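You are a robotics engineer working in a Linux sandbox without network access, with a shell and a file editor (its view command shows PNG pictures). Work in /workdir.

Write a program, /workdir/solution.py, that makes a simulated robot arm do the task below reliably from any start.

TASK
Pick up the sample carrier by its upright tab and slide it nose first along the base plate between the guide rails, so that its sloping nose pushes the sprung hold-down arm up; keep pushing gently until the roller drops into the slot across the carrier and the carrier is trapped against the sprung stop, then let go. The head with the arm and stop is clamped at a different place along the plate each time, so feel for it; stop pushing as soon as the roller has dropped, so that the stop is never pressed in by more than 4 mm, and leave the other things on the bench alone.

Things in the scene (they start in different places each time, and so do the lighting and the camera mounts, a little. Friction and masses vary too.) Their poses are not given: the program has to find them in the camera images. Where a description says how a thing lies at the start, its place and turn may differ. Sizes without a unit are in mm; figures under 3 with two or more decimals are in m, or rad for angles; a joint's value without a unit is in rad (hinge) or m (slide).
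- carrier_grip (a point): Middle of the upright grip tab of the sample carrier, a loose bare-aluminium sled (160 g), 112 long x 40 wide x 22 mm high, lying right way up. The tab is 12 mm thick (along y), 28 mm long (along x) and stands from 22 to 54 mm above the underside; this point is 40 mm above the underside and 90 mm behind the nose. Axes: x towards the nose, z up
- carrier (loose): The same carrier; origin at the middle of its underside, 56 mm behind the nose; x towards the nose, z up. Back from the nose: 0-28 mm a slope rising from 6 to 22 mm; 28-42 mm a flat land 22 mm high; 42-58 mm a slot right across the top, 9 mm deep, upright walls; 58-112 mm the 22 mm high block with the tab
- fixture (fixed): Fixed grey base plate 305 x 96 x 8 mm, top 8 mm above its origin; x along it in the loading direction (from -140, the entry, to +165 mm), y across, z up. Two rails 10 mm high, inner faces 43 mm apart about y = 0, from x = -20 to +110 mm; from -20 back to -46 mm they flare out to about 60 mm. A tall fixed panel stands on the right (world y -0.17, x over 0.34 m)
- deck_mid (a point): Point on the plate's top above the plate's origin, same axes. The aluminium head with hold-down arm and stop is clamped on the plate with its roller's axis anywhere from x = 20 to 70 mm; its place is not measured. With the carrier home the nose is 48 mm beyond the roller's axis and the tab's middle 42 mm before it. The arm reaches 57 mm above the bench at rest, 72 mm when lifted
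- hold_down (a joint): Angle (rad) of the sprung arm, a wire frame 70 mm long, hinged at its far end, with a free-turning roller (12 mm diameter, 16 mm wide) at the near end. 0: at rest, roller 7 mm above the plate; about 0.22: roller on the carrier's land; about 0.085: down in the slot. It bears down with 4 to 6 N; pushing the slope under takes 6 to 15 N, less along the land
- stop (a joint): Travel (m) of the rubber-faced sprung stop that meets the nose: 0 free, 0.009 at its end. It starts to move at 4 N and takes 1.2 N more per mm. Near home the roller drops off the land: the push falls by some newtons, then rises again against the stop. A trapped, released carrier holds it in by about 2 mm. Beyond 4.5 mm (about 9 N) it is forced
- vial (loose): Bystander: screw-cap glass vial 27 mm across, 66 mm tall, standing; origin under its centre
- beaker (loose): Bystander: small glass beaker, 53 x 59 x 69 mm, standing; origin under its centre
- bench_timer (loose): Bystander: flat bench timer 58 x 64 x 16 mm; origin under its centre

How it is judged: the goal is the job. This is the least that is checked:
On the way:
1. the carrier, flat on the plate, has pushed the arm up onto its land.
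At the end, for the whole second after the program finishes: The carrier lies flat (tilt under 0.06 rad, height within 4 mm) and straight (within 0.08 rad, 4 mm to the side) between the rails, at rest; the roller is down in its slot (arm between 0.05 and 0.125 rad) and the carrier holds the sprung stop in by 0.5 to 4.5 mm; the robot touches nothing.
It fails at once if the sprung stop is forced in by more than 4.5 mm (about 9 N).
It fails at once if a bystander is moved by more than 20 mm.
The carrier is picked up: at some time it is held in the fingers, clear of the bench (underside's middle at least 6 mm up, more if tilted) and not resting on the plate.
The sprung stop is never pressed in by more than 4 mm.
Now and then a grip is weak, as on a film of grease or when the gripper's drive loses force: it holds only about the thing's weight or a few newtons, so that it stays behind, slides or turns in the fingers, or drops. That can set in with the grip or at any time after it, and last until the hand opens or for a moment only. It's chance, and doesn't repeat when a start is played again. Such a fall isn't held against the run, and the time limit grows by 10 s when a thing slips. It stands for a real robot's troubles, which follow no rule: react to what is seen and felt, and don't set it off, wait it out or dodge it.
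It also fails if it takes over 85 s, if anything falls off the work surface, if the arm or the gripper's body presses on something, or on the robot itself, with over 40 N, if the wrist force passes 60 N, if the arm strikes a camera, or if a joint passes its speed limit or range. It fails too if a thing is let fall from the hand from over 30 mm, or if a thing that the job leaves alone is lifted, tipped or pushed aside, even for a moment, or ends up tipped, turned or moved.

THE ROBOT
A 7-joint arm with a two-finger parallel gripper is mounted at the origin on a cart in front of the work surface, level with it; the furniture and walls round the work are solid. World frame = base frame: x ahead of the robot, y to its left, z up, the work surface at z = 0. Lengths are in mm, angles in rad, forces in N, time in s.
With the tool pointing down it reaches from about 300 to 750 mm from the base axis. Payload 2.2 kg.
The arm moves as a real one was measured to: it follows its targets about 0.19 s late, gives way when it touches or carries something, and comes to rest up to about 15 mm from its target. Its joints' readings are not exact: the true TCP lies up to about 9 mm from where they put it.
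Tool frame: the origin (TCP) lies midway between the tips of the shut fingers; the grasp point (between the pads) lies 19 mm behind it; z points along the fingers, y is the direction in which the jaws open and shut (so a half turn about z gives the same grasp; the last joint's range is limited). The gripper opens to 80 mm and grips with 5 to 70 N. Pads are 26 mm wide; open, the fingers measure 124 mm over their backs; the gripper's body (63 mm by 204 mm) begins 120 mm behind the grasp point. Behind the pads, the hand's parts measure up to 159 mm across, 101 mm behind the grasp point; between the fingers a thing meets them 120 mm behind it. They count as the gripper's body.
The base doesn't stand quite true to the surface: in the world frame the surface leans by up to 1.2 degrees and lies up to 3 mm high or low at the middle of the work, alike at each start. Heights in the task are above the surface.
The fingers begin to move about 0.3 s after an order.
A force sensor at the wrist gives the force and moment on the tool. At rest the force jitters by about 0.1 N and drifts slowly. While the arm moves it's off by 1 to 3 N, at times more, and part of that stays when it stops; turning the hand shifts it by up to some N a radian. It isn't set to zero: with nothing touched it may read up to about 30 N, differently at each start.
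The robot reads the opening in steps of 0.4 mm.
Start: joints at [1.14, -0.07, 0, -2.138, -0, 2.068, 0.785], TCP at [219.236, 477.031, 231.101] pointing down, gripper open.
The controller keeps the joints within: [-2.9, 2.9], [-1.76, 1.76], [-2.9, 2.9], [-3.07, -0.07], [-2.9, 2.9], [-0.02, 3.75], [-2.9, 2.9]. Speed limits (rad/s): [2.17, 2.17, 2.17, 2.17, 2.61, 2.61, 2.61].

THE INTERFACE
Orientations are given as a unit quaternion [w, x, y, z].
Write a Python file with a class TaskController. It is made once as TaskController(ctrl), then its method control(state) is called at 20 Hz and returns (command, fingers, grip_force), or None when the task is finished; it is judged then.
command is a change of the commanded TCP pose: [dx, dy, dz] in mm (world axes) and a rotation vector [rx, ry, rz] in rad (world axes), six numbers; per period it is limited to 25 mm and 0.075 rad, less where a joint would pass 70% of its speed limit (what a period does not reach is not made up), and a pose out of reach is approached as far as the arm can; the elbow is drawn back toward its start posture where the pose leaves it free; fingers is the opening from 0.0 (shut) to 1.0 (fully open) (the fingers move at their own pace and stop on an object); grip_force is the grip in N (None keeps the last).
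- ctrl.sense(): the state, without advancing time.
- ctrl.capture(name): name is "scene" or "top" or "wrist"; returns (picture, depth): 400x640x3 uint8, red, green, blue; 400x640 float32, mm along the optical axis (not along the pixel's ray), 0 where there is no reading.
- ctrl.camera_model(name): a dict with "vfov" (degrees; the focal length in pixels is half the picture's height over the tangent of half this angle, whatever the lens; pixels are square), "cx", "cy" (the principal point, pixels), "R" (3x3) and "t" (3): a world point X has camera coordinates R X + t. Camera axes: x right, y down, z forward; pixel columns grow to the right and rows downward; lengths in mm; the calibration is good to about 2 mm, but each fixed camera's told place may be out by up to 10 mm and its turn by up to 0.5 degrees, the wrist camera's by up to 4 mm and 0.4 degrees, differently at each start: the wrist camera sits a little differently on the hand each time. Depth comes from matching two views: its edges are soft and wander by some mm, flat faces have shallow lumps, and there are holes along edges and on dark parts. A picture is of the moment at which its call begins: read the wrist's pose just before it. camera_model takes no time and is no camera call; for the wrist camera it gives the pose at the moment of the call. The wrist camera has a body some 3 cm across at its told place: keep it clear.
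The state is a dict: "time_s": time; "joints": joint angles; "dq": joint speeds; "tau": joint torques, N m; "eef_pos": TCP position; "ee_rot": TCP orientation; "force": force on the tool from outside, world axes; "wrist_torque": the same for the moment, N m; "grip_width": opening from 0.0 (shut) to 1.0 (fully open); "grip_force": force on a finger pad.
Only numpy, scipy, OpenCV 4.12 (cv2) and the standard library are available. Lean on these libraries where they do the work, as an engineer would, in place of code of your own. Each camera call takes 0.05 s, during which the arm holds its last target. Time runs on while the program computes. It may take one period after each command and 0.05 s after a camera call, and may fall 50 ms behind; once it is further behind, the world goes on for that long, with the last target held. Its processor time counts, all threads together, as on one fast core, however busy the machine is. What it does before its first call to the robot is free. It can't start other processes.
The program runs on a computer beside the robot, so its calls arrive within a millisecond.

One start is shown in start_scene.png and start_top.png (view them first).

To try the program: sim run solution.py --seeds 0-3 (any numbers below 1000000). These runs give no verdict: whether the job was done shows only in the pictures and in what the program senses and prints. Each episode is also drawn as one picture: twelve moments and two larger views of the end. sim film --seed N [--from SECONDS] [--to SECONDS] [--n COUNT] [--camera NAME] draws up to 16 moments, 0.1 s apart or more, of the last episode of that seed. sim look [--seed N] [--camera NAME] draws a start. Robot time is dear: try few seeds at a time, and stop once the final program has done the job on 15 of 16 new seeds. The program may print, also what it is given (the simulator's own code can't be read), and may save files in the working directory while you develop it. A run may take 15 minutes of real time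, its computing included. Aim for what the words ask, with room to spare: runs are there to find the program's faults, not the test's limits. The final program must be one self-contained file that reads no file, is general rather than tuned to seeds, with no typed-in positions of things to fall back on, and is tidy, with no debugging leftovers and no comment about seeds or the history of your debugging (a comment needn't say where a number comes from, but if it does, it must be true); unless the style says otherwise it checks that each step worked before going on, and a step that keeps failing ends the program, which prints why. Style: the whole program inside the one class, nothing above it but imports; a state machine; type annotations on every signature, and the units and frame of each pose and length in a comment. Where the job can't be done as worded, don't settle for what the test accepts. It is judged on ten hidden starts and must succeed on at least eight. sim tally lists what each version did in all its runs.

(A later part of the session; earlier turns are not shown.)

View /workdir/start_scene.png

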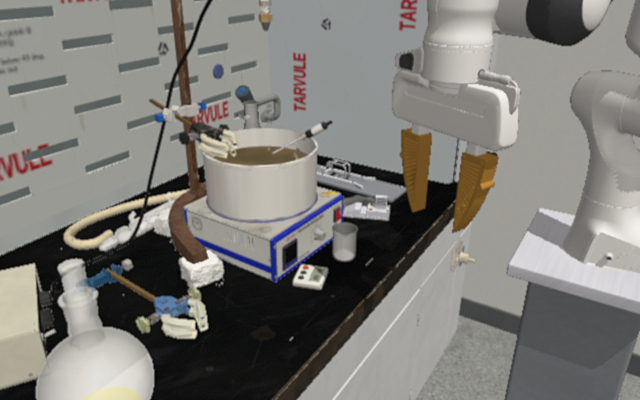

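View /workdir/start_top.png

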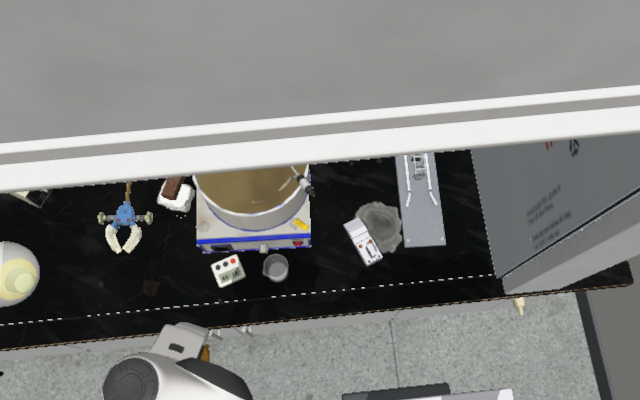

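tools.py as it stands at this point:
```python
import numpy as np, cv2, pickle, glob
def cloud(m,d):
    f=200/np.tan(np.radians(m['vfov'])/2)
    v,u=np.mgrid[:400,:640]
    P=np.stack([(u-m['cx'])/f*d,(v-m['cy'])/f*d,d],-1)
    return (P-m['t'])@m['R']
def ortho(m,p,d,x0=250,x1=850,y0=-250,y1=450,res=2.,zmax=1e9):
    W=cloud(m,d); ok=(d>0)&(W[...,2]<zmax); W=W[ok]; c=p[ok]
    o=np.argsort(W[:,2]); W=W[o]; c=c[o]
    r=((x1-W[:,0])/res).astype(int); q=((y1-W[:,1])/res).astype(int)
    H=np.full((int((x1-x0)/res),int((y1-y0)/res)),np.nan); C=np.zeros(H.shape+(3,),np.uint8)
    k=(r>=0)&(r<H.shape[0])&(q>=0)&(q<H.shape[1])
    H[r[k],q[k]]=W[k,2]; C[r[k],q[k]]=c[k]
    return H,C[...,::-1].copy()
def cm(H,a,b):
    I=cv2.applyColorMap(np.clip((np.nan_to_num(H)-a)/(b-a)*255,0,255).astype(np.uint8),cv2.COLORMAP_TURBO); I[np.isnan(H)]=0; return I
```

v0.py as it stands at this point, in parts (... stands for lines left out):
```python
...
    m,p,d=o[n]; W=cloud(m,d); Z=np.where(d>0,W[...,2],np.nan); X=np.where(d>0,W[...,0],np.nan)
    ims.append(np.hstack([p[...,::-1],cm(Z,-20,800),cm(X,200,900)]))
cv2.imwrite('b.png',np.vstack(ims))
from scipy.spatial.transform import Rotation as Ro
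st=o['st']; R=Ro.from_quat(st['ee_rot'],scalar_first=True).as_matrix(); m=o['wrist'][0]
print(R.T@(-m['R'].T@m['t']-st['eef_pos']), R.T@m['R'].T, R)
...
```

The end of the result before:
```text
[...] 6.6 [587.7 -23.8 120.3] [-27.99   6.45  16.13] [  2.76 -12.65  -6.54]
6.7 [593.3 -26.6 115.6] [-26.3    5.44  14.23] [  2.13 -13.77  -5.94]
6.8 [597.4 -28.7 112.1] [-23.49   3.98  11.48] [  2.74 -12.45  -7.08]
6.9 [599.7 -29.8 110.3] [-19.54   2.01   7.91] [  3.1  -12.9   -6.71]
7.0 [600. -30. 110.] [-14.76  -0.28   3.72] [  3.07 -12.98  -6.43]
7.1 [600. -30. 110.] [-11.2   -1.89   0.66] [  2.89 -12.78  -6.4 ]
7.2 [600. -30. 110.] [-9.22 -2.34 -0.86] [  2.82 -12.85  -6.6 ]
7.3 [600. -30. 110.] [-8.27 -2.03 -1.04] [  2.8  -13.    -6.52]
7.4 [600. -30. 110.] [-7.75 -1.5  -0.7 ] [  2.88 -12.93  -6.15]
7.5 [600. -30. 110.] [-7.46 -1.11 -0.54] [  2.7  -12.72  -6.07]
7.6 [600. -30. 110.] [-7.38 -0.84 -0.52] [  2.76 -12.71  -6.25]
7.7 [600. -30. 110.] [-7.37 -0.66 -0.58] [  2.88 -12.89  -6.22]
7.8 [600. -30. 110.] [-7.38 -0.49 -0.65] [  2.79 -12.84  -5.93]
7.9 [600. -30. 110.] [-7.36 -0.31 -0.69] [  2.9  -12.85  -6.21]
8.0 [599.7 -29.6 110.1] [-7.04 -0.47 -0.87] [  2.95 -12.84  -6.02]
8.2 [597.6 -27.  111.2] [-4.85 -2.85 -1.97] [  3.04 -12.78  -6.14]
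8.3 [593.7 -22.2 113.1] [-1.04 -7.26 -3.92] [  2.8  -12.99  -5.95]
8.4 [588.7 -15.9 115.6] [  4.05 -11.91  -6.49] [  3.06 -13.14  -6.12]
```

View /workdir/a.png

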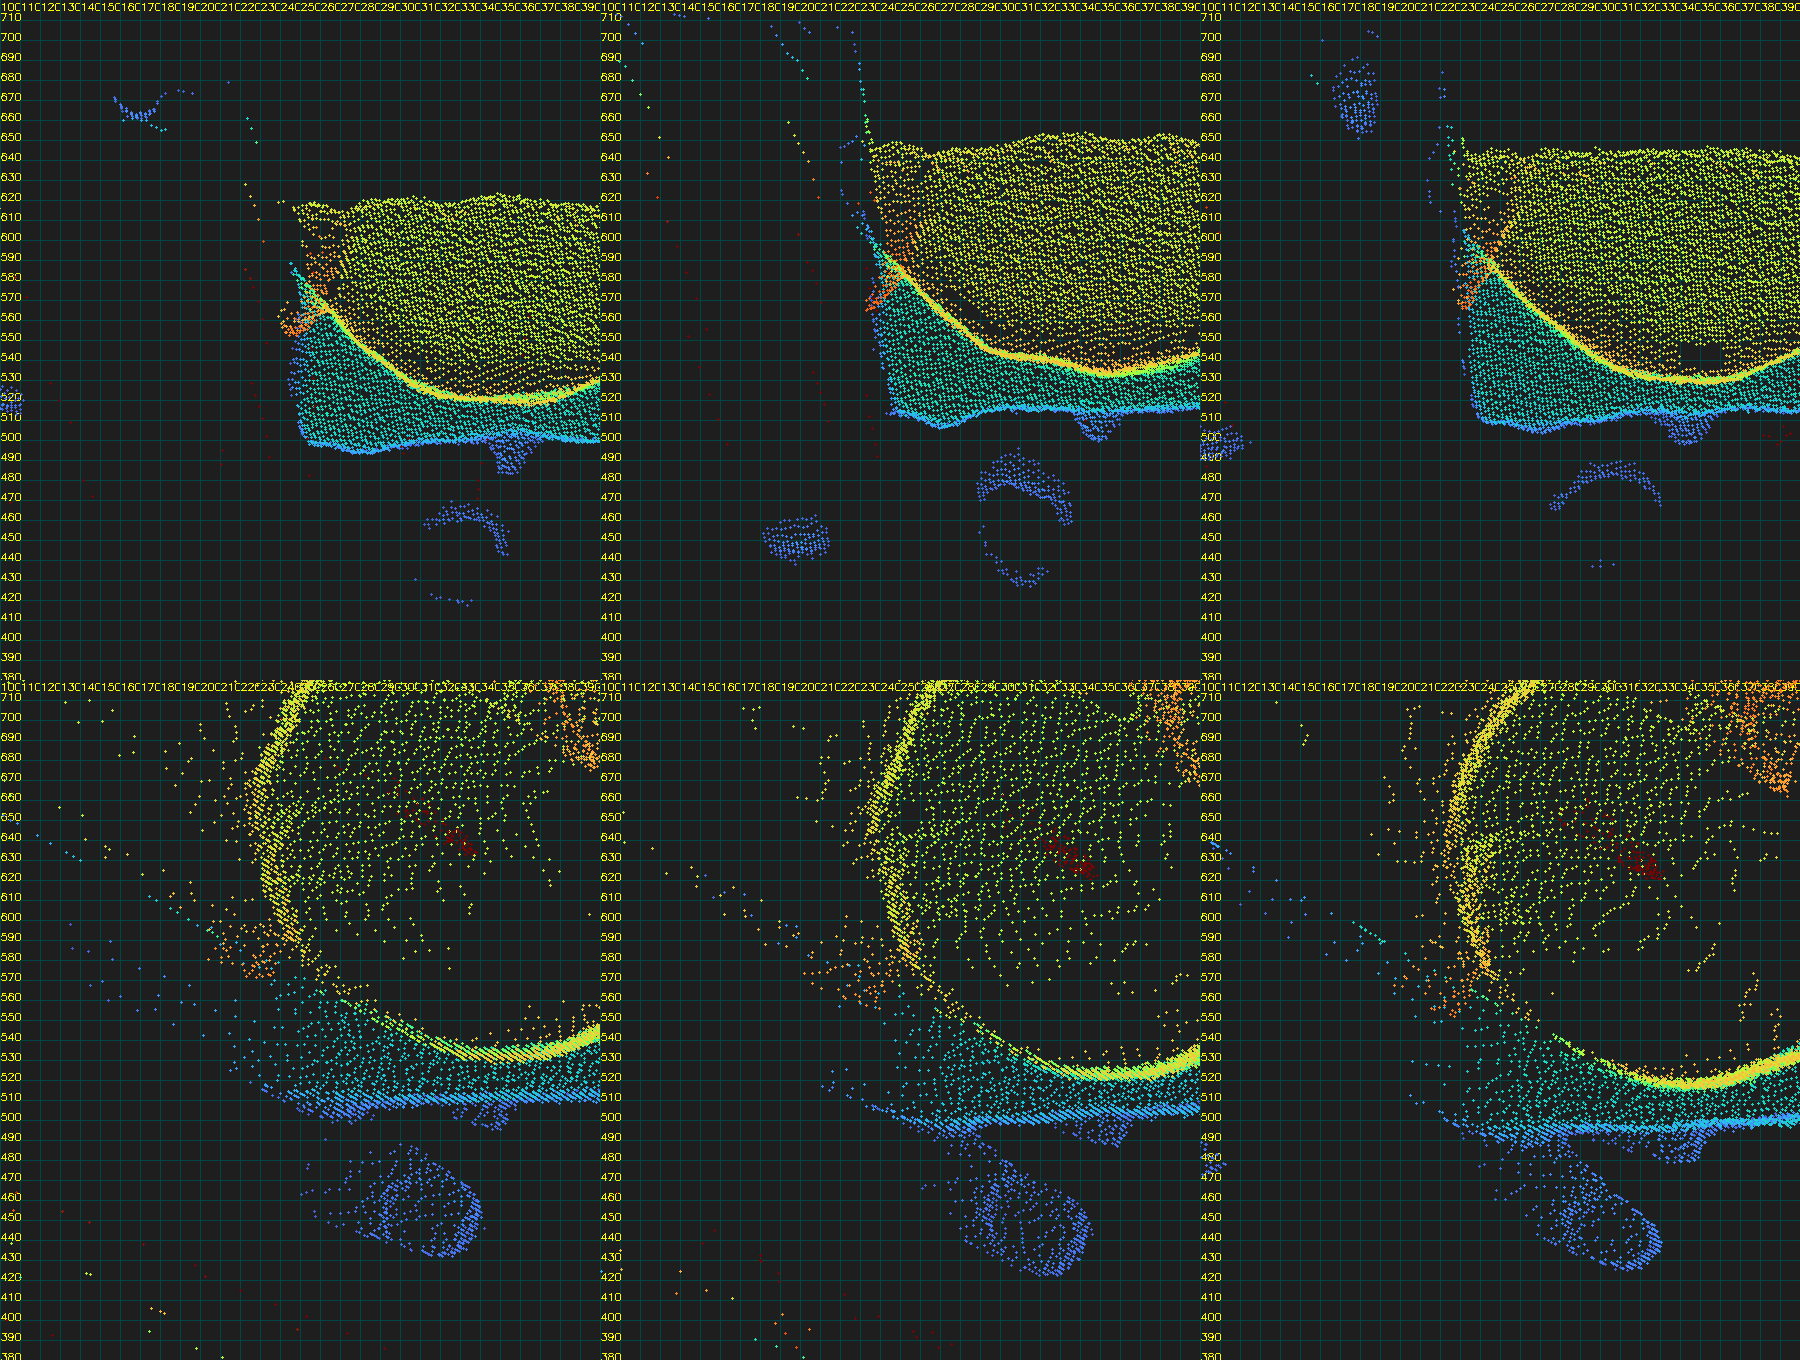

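```bash
cd /workdir; cat > solution.py <<'E'
import itertools
from typing import Any, Callable, Generator, Optional

import cv2
import numpy as np
from scipy.optimize import least_squares
from scipy.spatial.transform import Rotation


class TaskController:
    """Loads the sample carrier into the sprung fixture.

    The tab is gripped by its two ends, with the wrist camera on the carrier's left. The hand's
    narrow side then faces the panel, the rear pad pushes the tab squarely, and the camera sees
    the hold-down arm throughout the push.

    Each state is a generator that yields one command per period and returns the next state.

    Units: mm, rad, N, s. A pose is a 4x4 matrix; `a_in_b` is the pose of a in frame b, and a pose
    without such a suffix is in the world frame. Frames:
      tool     origin at the TCP, z along the fingers, y along the jaws, camera on the +x side
      carrier  origin at the middle of its underside, x to the nose, z up
      deck     origin on the plate's top (deck_mid), x in the loading direction, z up
      bench    the world frame tilted and raised onto the work surface
    """

    Steps = Generator[np.ndarray, None, Any]

    # Carrier (mm, carrier frame). Boxes are (centre, half size).
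    NOSE_X = 56.0
    TAB_TOP = np.array([-34.0, 0.0, 54.0])
    TAB_BOX = ((-34, 0, 38), (14, 6, 16))
    BLOCK_BOX = ((-29, 0, 11), (27, 20, 11))
    SLOT_BOX = ((0, 0, 6.5), (28, 20, 6.5))
    NOSE_BOX = ((35, 0, 11), (21, 20, 11))
    CARRIER_BOX = ((0, 0, 11), (56, 20, 11))
    GRIP_POINT = np.array([-34.0, 0.0, 28.0])  # where the TCP goes

    # Fixture (mm, deck frame).
    PLATE_THICKNESS = 8.0
    PLATE_BOX = ((12.5, 0, -4), (152.5, 48, 4))
    RAIL_BOX = ((32, 24.5, 5), (78, 3, 5))
    FLARE_X = -46.0
    LANDING_X = -52.0  # the nose when the carrier is set on the plate
    HOME = 48.0  # the nose beyond the roller's axis with the carrier trapped

    # Hand (mm, tool frame): fingers, finger slides, body, camera, wrist.
    HAND_BOXES = (((0, 0, -20), (13, 44, 20)), ((0, 0, -80), (15, 66, 40)),
                  ((0, 0, -130), (20, 70, 12)), ((0, 0, -185), (32, 102, 46)),
                  ((83, 16, -184), (18, 18, 18)), ((0, 0, -300), (50, 50, 70)))
    FULL_OPENING = 80.0  # mm
    GRIP_FORCE = 50.0  # N
    WRIST_ZERO = 0.785  # rad, last joint with the tool's x pointing away from the base
    WRIST_RANGE = 2.7  # rad, used part of the last joint's range

    # TCP viewpoints over the middle of the arm's reach (mm, world), tried in turn.
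    VIEWPOINTS = ((480.0, 70.0, 220.0), (520.0, -10.0, 220.0), (430.0, 130.0, 260.0))
    HOVER = 62.0  # mm, TCP above the grip point for a close look

    PERIOD = 0.05  # s
    LAG = 0.22  # s, of the arm behind its target
    MAX_TRIES = 6

    def __init__(self, ctrl: Any) -> None:
        self.ctrl = ctrl
        self.states: dict[str, Callable[[], TaskController.Steps]] = {
            "survey": self.survey, "reach": self.reach, "grip": self.grip, "lift": self.lift,
            "reposition": self.reposition, "carry": self.carry, "land": self.land,
            "push": self.push, "regrip": self.regrip, "put_down": self.put_down,
            "release": self.release}
        self.machine = self.run()
        self.state: dict = {}
        self.opening = self.FULL_OPENING  # mm, ordered
        # Poses in the world frame: measured, wanted, wanted with the arm's lag, and commanded.
        self.tool = self.target = self.expected = self.commanded = np.eye(4)
        self.trim = np.zeros(6)  # mm and rad, world axes: integral part of the servo
        self.servo_time = 0.0  # s
        self.force_zero = np.zeros(3)  # N, world axes
        self.bench = np.eye(4)
        self.deck: Optional[np.ndarray] = None
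        self.carrier = np.eye(4)
        self.carrier_in_tool = np.eye(4)
        self.overhead_obstacles = self.obstacles = np.zeros((0, 3))  # mm, world
        self.grip_turn = 0.0  # rad, tool x from carrier x, about the vertical
        self.jaw_bias = 0.0  # mm, tool y at which the camera sees the middle of the jaws
        self.held_width = 0.0  # mm
        self.held_pixels = (np.zeros(0, int), np.zeros(0, int))
        self.held_depth = np.zeros(0)  # mm, wrist depth at held_pixels
        self.roller_x = 0.0  # mm, deck frame
        self.arm_rest = 0.0  # mm, deck frame: height of the hold-down arm's top at rest
        self.picked_up = False

    # ------------------------------------------------------------------ state machine

    def control(self, state: dict) -> Optional[tuple[np.ndarray, float, float]]:
        """Returns the next command, or None when the machine has ended."""
        self.read(state)
        command = next(self.machine, None)
        if command is None:
            return None
        return command, self.opening / self.FULL_OPENING, self.GRIP_FORCE

    def run(self) -> Steps:
        """Runs the states until the job is done or one of them has been tried too often."""
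        self.target, self.expected, self.commanded = self.tool, self.tool, self.tool
        self.servo_time = self.state["time_s"]
        self.tare()
        points = self.cloud("top")
        self.overhead_obstacles = points[(points[:, 2] > 100) & (points[:, 2] < 450)
                                         & (points[:, 0] > self.tool[0, 3] + 150)]
        tries = dict.fromkeys(self.states, 0)
        name = "survey"
        while name in self.states:
            tries[name] += 1
            if tries[name] > self.MAX_TRIES:
                name = self.report("failed", f"'{name}' was tried {self.MAX_TRIES} times")
            else:
                name = yield from self.states[name]()

    def report(self, next_state: str, why: str) -> str:
        """Prints why the machine goes to next_state, and returns that state."""
        print(f"{self.state['time_s']:5.1f} s: {why} -> {next_state}")
        return next_state

    def survey(self) -> Steps:
        """Finds the bench, the fixture, the carrier and the obstacles from above."""
        for viewpoint in self.VIEWPOINTS:
            view = self.pose(viewpoint, Rotation.from_euler("xz", [np.pi, np.pi / 2]))
            if not (yield from self.move(view, speed=260, tolerance=15)):
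                return self.report("failed", "the hand met something on its way to the viewpoint")
            self.opening = 20.0
            points = yield from self.look()
            self.bench = self.fit_bench(points)
            if self.deck is None:
                self.deck = self.find_deck(points)
            carrier = self.find_carrier(points)
            if self.deck is not None and carrier is not None:
                self.carrier = carrier
                self.map_obstacles(points)
                return self.report("reach", "carrier and fixture found")
        missing = "fixture" if self.deck is None else "upright carrier"
        return self.report("failed", f"no {missing} in view")

    def reach(self) -> Steps:
        """Chooses a grip, has a close look at the tab and lowers the fingers around it."""
        turn = self.choose_grip()
        if turn is None:
            return self.report("failed", "no grip on the tab is clear of the other things")
        self.grip_turn = turn
        self.opening = 42.0 if self.between_rails() else 54.0
        hover = self.raised(self.grip_pose(self.carrier, turn), self.HOVER)
        if not (yield from self.move(hover, speed=200, tolerance=6)):
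            return self.report("failed", "the hand met something on its way to the carrier")
        carrier = self.fit_carrier((yield from self.look()), self.carrier)
        if carrier is None:
            return self.report("survey", "the carrier is not where it was seen")
        self.carrier = self.levelled(carrier)
        grip = self.grip_pose(self.carrier, turn)
        if ((yield from self.move(self.raised(grip, 34), speed=80, tolerance=2.5))
                and (yield from self.move(grip, speed=50, tolerance=2, limit=6))):
            return self.report("grip", "fingers around the tab")
        yield from self.withdraw()
        return self.report("survey", "the fingers met something on the way down")

    def grip(self) -> Steps:
        """Shuts the fingers and checks that the tab is between them."""
        lengthwise = abs(np.sin(self.grip_turn)) > 0.5
        self.opening = 0.0
        yield from self.wait_for_fingers()
        self.held_width = self.width()
        carrier = self.fit_carrier(self.cloud("wrist"), self.carrier)
        if carrier is None or abs(self.held_width - (28.0 if lengthwise else 12.0)) > 3:
            yield from self.let_go()
            return self.report("survey", f"bad grip, {self.held_width:.1f} mm wide")
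        self.note_hold(carrier)
        self.jaw_bias = self.apply(self.carrier_in_tool, self.GRIP_POINT)[1]
        if self.picked_up and self.between_rails() and self.grip_turn == np.pi / 2:
            return self.report("push", "tab gripped between the rails")
        return self.report("lift", "tab gripped")

    def lift(self) -> Steps:
        """Lifts the carrier a little and checks that it came along."""
        lifted = yield from self.move(self.raised(self.tool, 24), speed=70, tolerance=3, limit=15)
        carrier = self.fit_carrier((yield from self.look()), self.tool @ self.carrier_in_tool)
        if not lifted or carrier is None or self.shift_in_hand(carrier) > 4:
            return self.report("put_down", "the carrier did not come up with the hand")
        self.note_hold(carrier)
        self.picked_up = True
        self.tare()
        return self.report("carry" if self.grip_turn == np.pi / 2 else "reposition", "lifted")

    def reposition(self) -> Steps:
        """Takes the carrier to a free place and heading at which the loading grip is possible."""
        tab = self.apply(self.inverse(self.bench) @ self.carrier, self.GRIP_POINT)
        heading = self.heading(self.carrier)
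        shifts = (0, -40, 40, -80, 80)  # mm, bench frame
        options = itertools.product(shifts, shifts, np.arange(-4, 5) * 0.4)
        for dx, dy, turn in sorted(options, key=lambda o: np.hypot(o[0], o[1]) + 80 * abs(o[2])):
            place = (self.bench @ self.pose((tab[0] + dx, tab[1] + dy, 0), heading + turn)
                     @ self.pose((-self.GRIP_POINT[0], 0, 0)))
            in_deck = self.apply(self.inverse(self.deck) @ place, self.carrier_corners())
            if (self.grip_possible(place, np.pi / 2, 0.25) and np.all(in_deck[:, 1] > 60)
                    and self.grip_possible(place, self.grip_turn, 0.0)
                    and self.is_clear(place, [self.CARRIER_BOX])):
                route = self.plan_carry(place)
                if route is not None:
                    moved = yield from self.follow(route)
                    return self.report("put_down", "carrier turned" if moved else "carrier slipped")
        return self.report("put_down", "no free place to turn the carrier")

    def carry(self) -> Steps:
        """Takes the carrier, low over the bench, to just above the plate's entry."""
        route = self.plan_carry(self.deck @ self.pose((self.LANDING_X - self.NOSE_X, 0, 0)))
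        if route is None:
            return self.report("put_down", "no free way to the plate")
        if not (yield from self.follow(route)):
            return self.report("put_down", "the carrier slipped or met something")
        return self.report("land", "above the plate")

    def land(self) -> Steps:
        """Measures carrier and fixture in one picture, lines them up and sets the carrier down."""
        points = yield from self.look()
        carrier = self.fit_carrier(points, self.tool @ self.carrier_in_tool)
        if carrier is None or self.shift_in_hand(carrier) > 4:
            return self.report("put_down", "the carrier has moved in the fingers")
        self.note_hold(carrier)
        deck = self.fit_deck(points[self.carrier_distance(self.into(carrier, points)) > 6], self.deck)
        if deck is None:
            return self.report("put_down", "the fixture is not where it was seen")
        self.deck = deck
        self.roller_x, self.arm_rest = self.measure_arm(points)
        above = self.deck @ self.pose((self.LANDING_X - self.NOSE_X, 0, 6))
        if not (yield from self.move(above @ self.inverse(self.carrier_in_tool), speed=50,
                                     tolerance=2, holding=True)):
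            return self.report("put_down", "the carrier slipped or met something")
        touched = yield from self.touch_down(14)
        if not touched or abs(self.nose()[2]) > 4:
            return self.report("put_down", "the carrier did not land on the plate")
        return self.report("push", "carrier on the plate")

    def push(self) -> Steps:
        """Slides the carrier under the roller and stops when the roller has dropped."""
        axes = self.deck[:3, :3]
        for tick in range(800):
            past = self.nose()[0] - self.roller_x
            force = self.force() @ axes
            if tick % 4 == 0:
                self.cloud("wrist")
            if past > 48 or -force[0] > (25 if past < 38 else 9):
                break
            speed = np.interp(past, [-14, -4, 20, 34], [25, 9, 9, 4])
            self.target = self.pose(axes[:, 0] * speed * self.PERIOD) @ self.target
            yield self.servo(comply=np.array([force[1], force[2] - 3.0]))
        return self.report("release", "pushed")

    def regrip(self) -> Steps:
        yield from self.hold(0.1)
        return "failed"

    def put_down(self) -> Steps:
        """Lowers whatever is still in the fingers onto its support and lets go."""
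        self.freeze()
        yield from self.hold(0.3)
        if self.width() > 5:
            height = self.into(self.bench, self.tool[:3, 3])[2] - self.GRIP_POINT[2]
            yield from self.touch_down(height + 4)
        yield from self.let_go()
        return self.report("survey", "carrier let go")

    def release(self) -> Steps:
        """Takes the load off the hand, lets go and checks that the carrier stays trapped."""
        self.freeze()
        for _ in range(30):
            force = self.force()
            if np.linalg.norm(force) < 1:
                break
            yield self.nudge(np.clip(force * 0.4, -2, 2))
        self.cloud("wrist")
        self.opening = 42.0
        yield from self.wait_for_fingers()
        yield from self.withdraw()
        yield from self.look()
        return self.report("done", "released")

    # ------------------------------------------------------------------ motion

    def read(self, state: dict) -> None:
        self.state = state
        self.tool = self.pose(state["eef_pos"], Rotation.from_quat(np.roll(state["ee_rot"], -1)))

    def width(self) -> float:
        """The opening of the fingers (mm)."""
        return self.state["grip_width"] * self.FULL_OPENING

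    def tare(self) -> None:
        self.force_zero = np.array(self.state["force"])

    def force(self) -> np.ndarray:
        """The force on the tool since the last tare (N, world axes)."""
        return self.state["force"] - self.force_zero

    def nose(self) -> np.ndarray:
        """The lower edge of the held carrier's nose (mm, deck frame)."""
        return self.apply(self.inverse(self.deck) @ self.tool @ self.carrier_in_tool,
                          np.array([self.NOSE_X, 0.0, 0.0]))

    def servo(self, comply: Optional[np.ndarray] = None) -> np.ndarray:
        """One period of PI control towards self.target, against the arm's friction and sag.

        With `comply` (N, unwanted force along the deck's y and z), those two axes give way to
        the force instead of keeping their position.
        """
        elapsed = min(self.state["time_s"] - self.servo_time, 0.2)
        self.servo_time = self.state["time_s"]
        self.expected = self.moved(self.expected, self.difference(self.target, self.expected)
                                   * (1 - np.exp(-elapsed / self.LAG)))
        error = self.difference(self.expected, self.tool)
        if comply is not None:
            along, across = self.deck[:3, 0], self.deck[:3, 1:3]
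            error[:3] = along * (along @ error[:3])
            self.trim[:3] += across @ np.clip(comply, -6, 6) * 2.5 * self.PERIOD
        bound = np.repeat([40.0, 0.15], 3)
        self.trim = np.clip(self.trim + 4.0 * self.PERIOD * error, -bound, bound)
        wanted = self.moved(self.target, self.trim + 0.8 * error)
        command = self.difference(wanted, self.commanded)
        command /= max(1.0, np.linalg.norm(command[:3]) / 24, np.linalg.norm(command[3:]) / 0.072)
        self.commanded = self.moved(self.commanded, command)
        return command

    def freeze(self) -> None:
        """Makes the present pose the target."""
        self.target = self.expected = self.tool

    def nudge(self, shift: np.ndarray) -> np.ndarray:
        """Shifts the commanded pose (mm, world axes) with the servo off."""
        command = np.r_[shift, 0.0, 0.0, 0.0]
        self.commanded = self.moved(self.commanded, command)
        self.freeze()
        self.trim = self.difference(self.commanded, self.tool)
        return command

    def hold(self, seconds: float) -> Steps:
        for _ in range(round(seconds / self.PERIOD)):
            yield self.servo()

    def wait_for_fingers(self) -> Steps:
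        """Keeps the arm's command until the fingers have stopped."""
        widths = []
        while len(widths) < 10 or (np.ptp(widths[-4:]) > 0.5 and len(widths) < 50):
            widths.append(self.width())
            yield self.nudge(np.zeros(3))

    def move(self, goal: np.ndarray, speed: float, tolerance: float, limit: float = 14.0,
             holding: bool = False) -> Steps:
        """Moves the tool straight to goal (world) at a mean speed (mm/s), to a tolerance (mm).

        Returns False, and stops, if the force changes by over `limit` (N) or, when `holding`,
        the carrier slips.
        """
        start = self.target
        path = self.interpolate(start, goal)
        turn = abs(self.wrist_yaw(goal) - self.wrist_yaw(start))
        seconds = max(np.linalg.norm(goal[:3, 3] - start[:3, 3]) / speed, turn / 0.9, 0.3)
        ticks = int(np.ceil(seconds / self.PERIOD))
        usual = self.force()
        for tick in range(1, ticks + 40):
            share = min(tick / ticks, 1.0)
            self.target = path(share * share * (3 - 2 * share))
            usual += (self.force() - usual) * (0.05 if turn > 0.3 else 0.0)
            if (np.linalg.norm(self.force() - usual) > limit
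                    or holding and self.has_slipped(use_camera=tick % 5 == 0)):
                self.freeze()
                return False
            error = self.difference(goal, self.tool)
            if (share == 1 and np.linalg.norm(error[:3]) < tolerance
                    and np.linalg.norm(error[3:]) < tolerance / 150):
                break
            yield self.servo()
        return True

    def follow(self, route: list[np.ndarray]) -> Steps:
        """Carries along tool poses (world); returns False if the carrier slips or touches."""
        for goal in route:
            if not (yield from self.move(goal, speed=120, tolerance=4, limit=9, holding=True)):
                return False
        return True

    def touch_down(self, travel: float) -> Steps:
        """Lowers the tool by at most `travel` (mm); returns whether it came to rest on something."""
        yield from self.hold(0.2)
        self.tare()
        up, start, lowered = self.bench[:3, 2], self.target, 0.0
        while lowered < travel + 4:
            if self.force() @ up > 3.5:
                self.freeze()
                return True
            lowered += (30.0 if travel - lowered > 14 else 12.0) * self.PERIOD
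            self.target = self.raised(start, -lowered)
            yield self.servo()
        self.freeze()
        return False

    def let_go(self) -> Steps:
        self.opening = 42.0 if self.between_rails() else 54.0
        yield from self.wait_for_fingers()
        yield from self.withdraw()

    def withdraw(self) -> Steps:
        """Raises the open fingers straight up, clear of the tab and the hold-down arm."""
        self.freeze()
        yield from self.move(self.raised(self.tool, self.HOVER), speed=60, tolerance=8, limit=25)

    def look(self) -> Steps:
        """Lets the arm come to rest and returns the wrist camera's points (mm, world)."""
        for _ in range(20):
            if np.abs(self.state["dq"]).max() < 0.02:
                break
            yield self.nudge(np.zeros(3))
        return self.cloud("wrist")

    # ------------------------------------------------------------------ planning

    def wrist_yaw(self, tool: np.ndarray) -> float:
        """The heading (rad, world) of a downward tool's x, unwrapped as the last joint sees it."""
        centre = np.arctan2(tool[1, 3], tool[0, 3]) + self.WRIST_ZERO
        return centre + (self.heading(tool) - centre + np.pi) % (2 * np.pi) - np.pi

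    def interpolate(self, start: np.ndarray, goal: np.ndarray) -> Callable[[float], np.ndarray]:
        """The straight path between two tool poses (world), turning the way the wrist can."""
        turn = self.wrist_yaw(goal) - self.wrist_yaw(start)
        turned = self.moved(start, np.array([0, 0, 0, 0, 0, turn]))
        rest = self.difference(goal, turned)
        return lambda share: self.moved(
            self.moved(start, np.array([0, 0, 0, 0, 0, turn * share])), rest * share)

    def grip_pose(self, carrier: np.ndarray, turn: float) -> np.ndarray:
        """The tool pose (world) that grips the tab with its x turned by `turn` from the nose."""
        return (carrier @ self.pose(self.GRIP_POINT, Rotation.from_euler("xz", [np.pi, turn]))
                @ self.pose((0, -self.jaw_bias, 0)))

    def grip_possible(self, carrier: np.ndarray, turn: float, spare: float) -> bool:
        """Whether a grip is clear of obstacles and leaves the last joint `spare` (rad)."""
        tool = self.grip_pose(carrier, turn)
        joint = np.arctan2(tool[1, 3], tool[0, 3]) + self.WRIST_ZERO - self.wrist_yaw(tool)
        return abs(joint) < self.WRIST_RANGE - spare and self.is_clear(tool, self.HAND_BOXES)

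    def choose_grip(self) -> Optional[float]:
        """The loading grip if it is possible, else one with which to reposition the carrier."""
        turns = (np.pi / 2, 0.0, -np.pi / 2, np.pi)
        return next((turn for turn in turns if self.grip_possible(self.carrier, turn, 0.0)), None)

    def plan_carry(self, place: np.ndarray) -> Optional[list[np.ndarray]]:
        """Tool poses (world) that take the held carrier, as low as may be, to above `place`."""
        end = place @ self.inverse(self.carrier_in_tool)
        floor = self.into(self.bench, place[:3, 3])[2]
        present = self.into(self.bench, (self.tool @ self.carrier_in_tool)[:3, 3])[2]
        detours = sorted(itertools.product((0, -50, 50), (0, -50, 50), (0.5, 0.0, 1.0)),
                         key=lambda detour: np.hypot(detour[0], detour[1]))
        for height in (26.0, 50.0, 85.0):  # mm, underside above the bench
            start, goal = self.raised(self.tool, height - present), self.raised(end, height - floor)
            direct = self.interpolate(start, goal)
            routes = [[goal]]
            for dx, dy, share in detours:
                via = direct(share)
                via[:3, 3] = direct(0.5)[:3, 3] + self.bench[:3, :2] @ (dx, dy)
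                routes.append([via, goal])
            for route in routes:
                if all(self.leg_is_clear(a, b) for a, b in zip([start] + route, route)):
                    return [start] + route if height - present > 6 else route
        return None

    def leg_is_clear(self, start: np.ndarray, goal: np.ndarray) -> bool:
        """Whether hand and carrier pass freely from one tool pose (world) to the next."""
        path = self.interpolate(start, goal)
        return all(self.is_clear(tool, self.HAND_BOXES)
                   and self.is_clear(tool @ self.carrier_in_tool, [self.CARRIER_BOX])
                   for tool in map(path, np.linspace(0, 1, 17)[1:]))

    def is_clear(self, pose: np.ndarray, boxes: Any) -> bool:
        """Whether boxes in a level frame at `pose` (world) clear the obstacles by 12 mm sideways
        or pass 4 mm over them. Everything below an obstacle point counts as solid."""
        points = self.into(pose, self.obstacles)
        up = np.sign(pose[2, 2])
        for centre, half in boxes:
            offset = points - centre
            offset = offset[offset[:, 2] * up > -half[2] - 4]
            if np.any(np.linalg.norm(np.maximum(np.abs(offset[:, :2]) - half[:2], 0), axis=1) < 12):
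                return False
        return True

    def between_rails(self) -> bool:
        """Whether the carrier, as last seen, lies on the plate with its nose in the rails."""
        in_deck = self.inverse(self.deck) @ self.carrier
        x, y, z = self.apply(in_deck, np.array([self.NOSE_X, 0.0, 0.0]))
        return x > self.FLARE_X and abs(y) < 8 and abs(z) < 4 and in_deck[0, 0] > np.cos(0.1)

    def carrier_corners(self) -> np.ndarray:
        """The corners of the carrier's underside (mm, carrier frame)."""
        return np.array([(x, y, 0.0) for x in (-56, 56) for y in (-20, 20)])

    # ------------------------------------------------------------------ perception

    @staticmethod
    def focal_length(camera: dict) -> float:
        """In pixels."""
        return 200.0 / np.tan(np.radians(camera["vfov"]) / 2)

    def cloud(self, name: str) -> np.ndarray:
        """A camera's points (mm, world), without the fingers and the smear along depth edges."""
        self.read(self.ctrl.sense())
        camera = self.ctrl.camera_model(name)
        depth = self.ctrl.capture(name)[1]
        return self.back_project(camera, depth)

    def back_project(self, camera: dict, depth: np.ndarray) -> np.ndarray:
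        focal = self.focal_length(camera)
        depth = cv2.medianBlur(depth, 3)
        spread = cv2.morphologyEx(depth, cv2.MORPH_GRADIENT, np.ones((3, 3), np.uint8))
        rows, columns = np.nonzero((depth > 0) & (depth < 1600) & (spread < 12 * depth / focal))
        z = depth[rows, columns]
        seen = np.c_[(columns - camera["cx"]) * z / focal, (rows - camera["cy"]) * z / focal, z]
        points = (seen - camera["t"]) @ camera["R"]
        x, y, z = self.into(self.tool, points).T
        return points[(points[:, 2] > -30) & ~((z < 1) & (np.abs(x) < 22) & (np.abs(y) < 90))]

    def fit_bench(self, points: np.ndarray) -> np.ndarray:
        """The bench frame (world), from the plane on which most low points lie."""
        low = self.thinned(points[np.abs(points[:, 2]) < 20], 4000)
        terms = np.c_[low[:, :2], np.ones(len(low))]
        plane = np.zeros(3)
        for scale in (3.0, 1.0, 0.5):
            plane = least_squares(lambda p: terms @ p - low[:, 2], plane, jac=lambda p: terms,
                                  loss="cauchy", f_scale=scale, x_scale="jac").x
        return self.pose((0, 0, plane[2]), Rotation.from_rotvec([plane[1], -plane[0], 0]))

    def map_obstacles(self, points: np.ndarray) -> None:
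        """Keeps the highest point (mm, world) of each 6 mm cell that is not bench or carrier."""
        other = self.carrier_distance(self.into(self.carrier, points)) > 10
        points = np.vstack([points[other & (self.into(self.bench, points)[:, 2] > 5)],
                            self.overhead_obstacles])
        points = points[np.argsort(-points[:, 2])]
        cells = np.floor(points[:, :2] / 6) @ (10000, 1)
        _, highest, counts = np.unique(cells, return_index=True, return_counts=True)
        self.obstacles = points[highest[counts > 2]]

    def match(self, points: np.ndarray, template: np.ndarray, heights: tuple[float, float],
              spacing: int, clip: float) -> list[np.ndarray]:
        """The level poses (world) at which a template best matches the height map of `points`.

        The template's points (mm) are relative to an anchor, which is tried on every `spacing`th
        2 mm cell whose height above the bench is within `heights`. Errors count up to `clip` mm.
        """
        cell, size = 2.0, 500
        corner = self.tool[:2, 3] - cell * size / 2
        local = self.into(self.bench, points)
        index = ((local[:, :2] - corner) / cell).astype(int)
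        inside = np.all((index >= 0) & (index < size), axis=1)
        grid = np.full((size, size), -100.0, np.float32)
        np.maximum.at(grid, tuple(index[inside].T), local[inside, 2].astype(np.float32))
        anchors = np.argwhere((grid > heights[0]) & (grid < heights[1]))
        anchors = anchors[np.all(anchors % spacing == 0, axis=1)]
        if len(anchors) == 0:
            return []
        flat = anchors @ (size, 1)
        levels = grid.take(flat)
        wanted = (levels[:, None] + template[:, 2]).astype(np.float32)
        matches = []
        for yaw in np.arange(0, 2 * np.pi, 0.09):
            offsets = np.rint(self.apply(self.pose((0, 0, 0), yaw), template)[:, :2] / cell)
            found = grid.take(flat[:, None] + offsets.astype(int) @ (size, 1), mode="clip")
            cost = np.where(found < -50, 0.6 * clip, np.minimum(np.abs(found - wanted), clip))
            cost = cost.mean(axis=1)
            best = cost.argmin()
            position = np.r_[corner + (anchors[best] + 0.5) * cell, levels[best]]
            matches.append((cost[best], self.bench @ self.pose(position, yaw)))
        return [pose for _, pose in sorted(matches, key=lambda match: match[0])[:4]]

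    def carrier_top(self) -> np.ndarray:
        """Points on the carrier's upward faces (mm, carrier frame), the tab left out."""
        profile = [(-50, 22), (-40, 22), (-28, 22), (-16, 22), (-8, 22), (6, 13), (18, 22), (24, 22)]
        profile += [(x, 6 + (self.NOSE_X - x) * 16 / 28) for x in (32, 38, 44, 50)]
        return np.array([(x, y, z) for x, z in profile for y in (-15, -8, 0, 8, 15)
                         if x > -16 or abs(y) > 10], float)

    def find_carrier(self, points: np.ndarray) -> Optional[np.ndarray]:
        """The carrier's pose (world), searched for among all the points."""
        tab = [self.TAB_TOP + (x, y, 0) for x in (-10, -5, 0, 5, 10) for y in (-2, 2)]
        around = [(x, y, 0) for x in range(-50, 51, 20) for y in (-28, 28)]
        template = np.vstack([self.carrier_top(), tab, around]) - self.TAB_TOP
        for anchor in self.match(points, template, (44, 72), 2, 12.0):
            carrier = self.fit_carrier(points, anchor @ self.pose(-self.TAB_TOP))
            if carrier is not None:
                return self.levelled(carrier)
        return None

    def find_deck(self, points: np.ndarray) -> Optional[np.ndarray]:
        """The deck's pose (world), searched for among all the points."""
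        anchor = np.array([0.0, 38.0, 0.0])
        plate = [(x, y, 0) for x in range(-134, 160, 29) for y in (-41, 41)]
        plate += [(x, y, 0) for x in (-134, -100, -66) for y in (-24, 0, 24)]
        rails = [(x, y, 9) for x in range(-15, 106, 20) for y in (-24.5, 24.5)]
        around = [(x, y, -8) for x in range(-134, 160, 29) for y in (-55, 55)]
        around += [(x, y, -8) for x in (-147, 172) for y in (-30, 0, 30)]
        for pose in self.match(points, np.array(plate + rails + around) - anchor, (6, 10.5), 2, 6.0):
            deck = self.fit_deck(points, pose @ self.pose(-anchor))
            if deck is not None:
                return deck
        return None

    def carrier_distance(self, points: np.ndarray) -> np.ndarray:
        """Signed distance (mm) of points in the carrier frame from the carrier."""
        slope = ((points[:, 2] - 6) * 28 + (points[:, 0] - self.NOSE_X) * 16) / np.hypot(16, 28)
        parts = [self.box_distance(points, box)
                 for box in (self.TAB_BOX, self.BLOCK_BOX, self.SLOT_BOX)]
        return np.min(parts + [np.maximum(self.box_distance(points, self.NOSE_BOX), slope)], axis=0)

    def deck_distance(self, points: np.ndarray) -> np.ndarray:
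        """Signed distance (mm) of points in the deck frame from the plate and its rails."""
        folded = points.copy()
        folded[:, 1] = np.abs(points[:, 1]) - np.maximum(-20 - points[:, 0], 0) * 8.5 / 26
        return np.minimum(self.box_distance(points, self.PLATE_BOX),
                          self.box_distance(folded, self.RAIL_BOX))

    def fit(self, points: np.ndarray, guess: np.ndarray,
            distance: Callable[[np.ndarray], np.ndarray],
            usable: Callable[[np.ndarray], np.ndarray]) -> tuple[np.ndarray, np.ndarray]:
        """Fits a shape to the usable points near it.

        Returns its pose (world) and the points that lie on it (mm, in its own frame).
        """
        pose = guess
        for gate, scale in ((9.0, 2.0), (4.0, 1.0), (2.5, 0.6)):
            local = self.into(pose, points)
            local = local[usable(local)]
            local = self.thinned(local[np.abs(distance(local)) < gate], 2500)
            if len(local) < 100:
                break
            step = least_squares(lambda p: distance(self.apply(self.moved(np.eye(4), p), local)),
                                 np.zeros(6), x_scale=np.repeat([1.0, 0.02], 3), loss="soft_l1",
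                                 f_scale=scale, max_nfev=10, ftol=1e-3).x
            pose = pose @ self.inverse(self.moved(np.eye(4), step))
        local = self.into(pose, points)
        return pose, local[np.abs(distance(local)) < 2]

    def fit_carrier(self, points: np.ndarray, guess: np.ndarray) -> Optional[np.ndarray]:
        """The carrier's pose (world) near a guess, or None if too little of it is seen there."""
        near = points[np.all(np.abs(self.into(guess, points) - (0, 0, 30)) < (72, 36, 42), axis=1)]
        pose, on = self.fit(near, guess, self.carrier_distance, lambda p: p[:, 2] > 11.5)
        return pose if self.coverage(on, self.carrier_top()) > 0.55 else None

    def fit_deck(self, points: np.ndarray, guess: np.ndarray) -> Optional[np.ndarray]:
        """The deck's pose (world) near a guess, or None if too little of it is seen there."""
        near = points[np.all(np.abs(self.into(guess, points) - (12, 0, 4)) < (170, 64, 18), axis=1)]
        pose, on = self.fit(near, guess, self.deck_distance,
                            lambda p: (p[:, 2] > -5) & ((p[:, 0] < 5) | (np.abs(p[:, 1]) > 20)))
        marks = [(x, y, z) for x in range(-15, 106, 10) for y, z in ((24.5, 9), (-24.5, 9), (42, 0))]
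        return pose if self.coverage(on, np.array(marks)) > 0.5 else None

    def measure_arm(self, points: np.ndarray) -> tuple[float, float]:
        """The x of the roller's axis and the height of the arm's top (mm, deck frame)."""
        x, y, z = self.into(self.deck, points).T
        top = (x > 5) & (x < 140) & (np.abs(y) < 17) & (z > 38) & (z < 70)
        return float(np.percentile(x[top], 2)) - 4, float(np.percentile(z[top], 80))

    def note_hold(self, carrier: np.ndarray) -> None:
        """Records how the carrier (world) sits in the hand and how deep its nose then looks."""
        self.carrier = carrier
        self.carrier_in_tool = self.inverse(self.tool) @ carrier
        camera = self.ctrl.camera_model("wrist")
        tool = self.ctrl.sense()
        self.read(tool)
        seen = self.apply(self.tool @ self.carrier_in_tool, self.carrier_top()) @ camera["R"].T + camera["t"]
        pixels = seen[:, :2] / seen[:, 2:] * self.focal_length(camera) + (camera["cx"], camera["cy"])
        columns, rows = np.clip(np.rint(pixels), 0, (639, 399)).astype(int).T
        depth = self.ctrl.capture("wrist")[1][rows, columns]
        visible = np.abs(depth - seen[:, 2]) < 3
        self.held_pixels, self.held_depth = (rows[visible], columns[visible]), depth[visible]

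    def has_slipped(self, use_camera: bool) -> bool:
        """Whether the opening, or the carrier's look from the wrist, has changed since note_hold."""
        if abs(self.width() - self.held_width) > 2:
            return True
        if not use_camera:
            return False
        depth = self.ctrl.capture("wrist")[1][self.held_pixels]
        changed = (depth > 0) & (np.abs(depth - self.held_depth) > 3.5)
        return changed.sum() > 0.3 * len(changed)

    def shift_in_hand(self, carrier: np.ndarray) -> float:
        """How far (mm) a corner of the carrier (world) is from where the hand last held it."""
        corners = self.carrier_corners()
        shift = self.apply(carrier, corners) - self.apply(self.tool @ self.carrier_in_tool, corners)
        return float(np.linalg.norm(shift, axis=1).max())

    def levelled(self, carrier: np.ndarray) -> np.ndarray:
        """The carrier's pose (world), made parallel to the bench if it is nearly so."""
        tilt = np.cross(carrier[:3, 2], self.bench[:3, 2])
        return self.moved(carrier, np.r_[0, 0, 0, tilt]) if np.linalg.norm(tilt) < 0.05 else carrier

    # ------------------------------------------------------------------ geometry

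    @staticmethod
    def pose(position: Any, turn: Any = 0.0) -> np.ndarray:
        """A pose from a position (mm) and a Rotation or an angle (rad) about z."""
        rotation = turn if isinstance(turn, Rotation) else Rotation.from_rotvec([0, 0, turn])
        matrix = np.eye(4)
        matrix[:3, :3], matrix[:3, 3] = rotation.as_matrix(), position
        return matrix

    @staticmethod
    def inverse(pose: np.ndarray) -> np.ndarray:
        return np.linalg.inv(pose)

    @staticmethod
    def apply(pose: np.ndarray, points: np.ndarray) -> np.ndarray:
        """Points (mm) given in the pose's own frame, in its parent frame."""
        return points @ pose[:3, :3].T + pose[:3, 3]

    @staticmethod
    def into(pose: np.ndarray, points: np.ndarray) -> np.ndarray:
        """Points (mm) given in the pose's parent frame, in its own frame."""
        return (points - pose[:3, 3]) @ pose[:3, :3]

    @staticmethod
    def heading(pose: np.ndarray) -> float:
        """The direction (rad) of the pose's x about its parent's z."""
        return float(np.arctan2(pose[1, 0], pose[0, 0]))

    @staticmethod
    def difference(goal: np.ndarray, start: np.ndarray) -> np.ndarray:
        """The shift (mm) and rotation vector (rad) from start to goal, in their parent's axes."""
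        turn = Rotation.from_matrix(goal[:3, :3] @ start[:3, :3].T)
        return np.r_[goal[:3, 3] - start[:3, 3], turn.as_rotvec()]

    @staticmethod
    def moved(pose: np.ndarray, change: np.ndarray) -> np.ndarray:
        """The pose after a shift (mm) and a turn (rad) about its origin, in its parent's axes."""
        result = pose.copy()
        result[:3, :3] = Rotation.from_rotvec(change[3:]).as_matrix() @ pose[:3, :3]
        result[:3, 3] += change[:3]
        return result

    def raised(self, pose: np.ndarray, height: float) -> np.ndarray:
        """The pose (world) moved by `height` (mm) along the bench's normal."""
        return self.pose(self.bench[:3, 2] * height) @ pose

    @staticmethod
    def box_distance(points: np.ndarray, box: Any) -> np.ndarray:
        """Signed distance (mm) of points from a (centre, half size) box in the same frame."""
        beyond = np.abs(points - box[0]) - box[1]
        return np.linalg.norm(np.maximum(beyond, 0), axis=1) + np.minimum(beyond.max(axis=1), 0)

    @staticmethod
    def thinned(points: np.ndarray, count: int) -> np.ndarray:
        return points[::len(points) // count + 1]

    @staticmethod
    def coverage(points: np.ndarray, marks: np.ndarray) -> float:
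        """The share of the marks that have a point within 3 mm."""
        return float(np.mean(cKDTree(points).query(marks)[0] < 3)) if len(points) else 0.0
E
sed -i 's/^from scipy.spatial.transform/from scipy.spatial import cKDTree\nfrom scipy.spatial.transform/' solution.py
cat > off.py <<'E'
from tools import *
import time
from solution import TaskController as T
def draw(I,m,pose,boxes,s,col):
    f=T.focal_length(m)
    for c,h in boxes:
        P=np.array([np.array(c)+np.array(h)*(a,b,1) for a,b in((1,1),(1,-1),(-1,-1),(-1,1))],float)
        X=T.apply(pose,P)@m['R'].T+m['t']; uv=(X[:,:2]/X[:,2:]*f+(m['cx'],m['cy'])+.5)*s-.5
        cv2.polylines(I,[np.rint(uv*16).astype(np.int32)],True,col,1,cv2.LINE_AA,4)
CB=[T.TAB_BOX,T.BLOCK_BOX,((21,0,11),(7,20,11)),((42,0,3),(14,20,3))]
DB=[T.PLATE_BOX,((45,24.5,5),(65,3,5)),((45,-24.5,5),(65,3,5))]
if __name__=='__main__':
  ims=[]
  for f in sorted(glob.glob('d/p1*')):
    log,caps=pickle.load(open(f,'rb'))
    for j in (0,1,2):
        st,m,p,d=caps[j]; t=T(None); t.read(st); t0=time.process_time()
        P=t.back_project(m,d); t.bench=t.fit_bench(P); t1=time.process_time(); D=t.find_deck(P); t2=time.process_time(); C=t.find_carrier(P); t3=time.process_time()
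        print(np.round([t1-t0,t2-t1,t3-t2],2),[None if X is None else t.difference(X,np.eye(4)).round(3).tolist() for X in (D,C)])
        I=cv2.resize(p[...,::-1],None,fx=2,fy=2,interpolation=cv2.INTER_CUBIC)
        if D is not None: draw(I,m,D,DB,2,(0,0,255)); t.deck=D; print(t.measure_arm(P))
        if C is not None: draw(I,m,C,CB,2,(0,0,255))
        ims.append(I[:650,380:1150] if j else I[:650,500:1270])
  cv2.imwrite('a.png',np.vstack([np.hstack(ims[:3]),np.hstack(ims[3:])]))
E
OMP_NUM_THREADS=1 python3 off.py
```

View /workdir/a.png

```text
[0.08 0.19 0.12] [[613.002, -58.597, 10.953, -0.019, 0.002, 0.17], [518.357, 102.954, -0.081, -0.012, 0.018, 1.94]]
(36.64293896464975, 44.18996192804693)
[0.05 0.18 0.16] [[611.659, -56.026, 9.586, -0.02, 0.004, 0.175], [515.583, 104.798, -1.17, -0.009, 0.02, 1.968]]
(34.90056058997908, 44.83354328581409)
[0.06 0.21 0.13] [[612.412, -54.44, 9.118, -0.02, 0.005, 0.174], [515.531, 106.729, -1.632, -0.009, 0.022, 1.977]]
(31.033372014157777, 45.6268585730802)
[0.06 0.2  0.11] [[578.271, -67.119, 12.447, -0.02, 0.003, -0.202], [505.577, 127.148, 1.229, -0.013, 0.015, 1.321]]
(63.21742439850277, 43.56977219350733)
[0.05 0.19 0.14] [[577.868, -64.911, 11.435, -0.019, 0.005, -0.199], [503.46, 129.522, 0.332, -0.011, 0.018, 1.336]]
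(74.09375531892265, 44.521874753658025)
[0.06 0.23 0.57] [[577.362, -63.407, 11.027, -0.02, 0.006, -0.199], None]
(60.481677315969364, 45.727329663652505)
```

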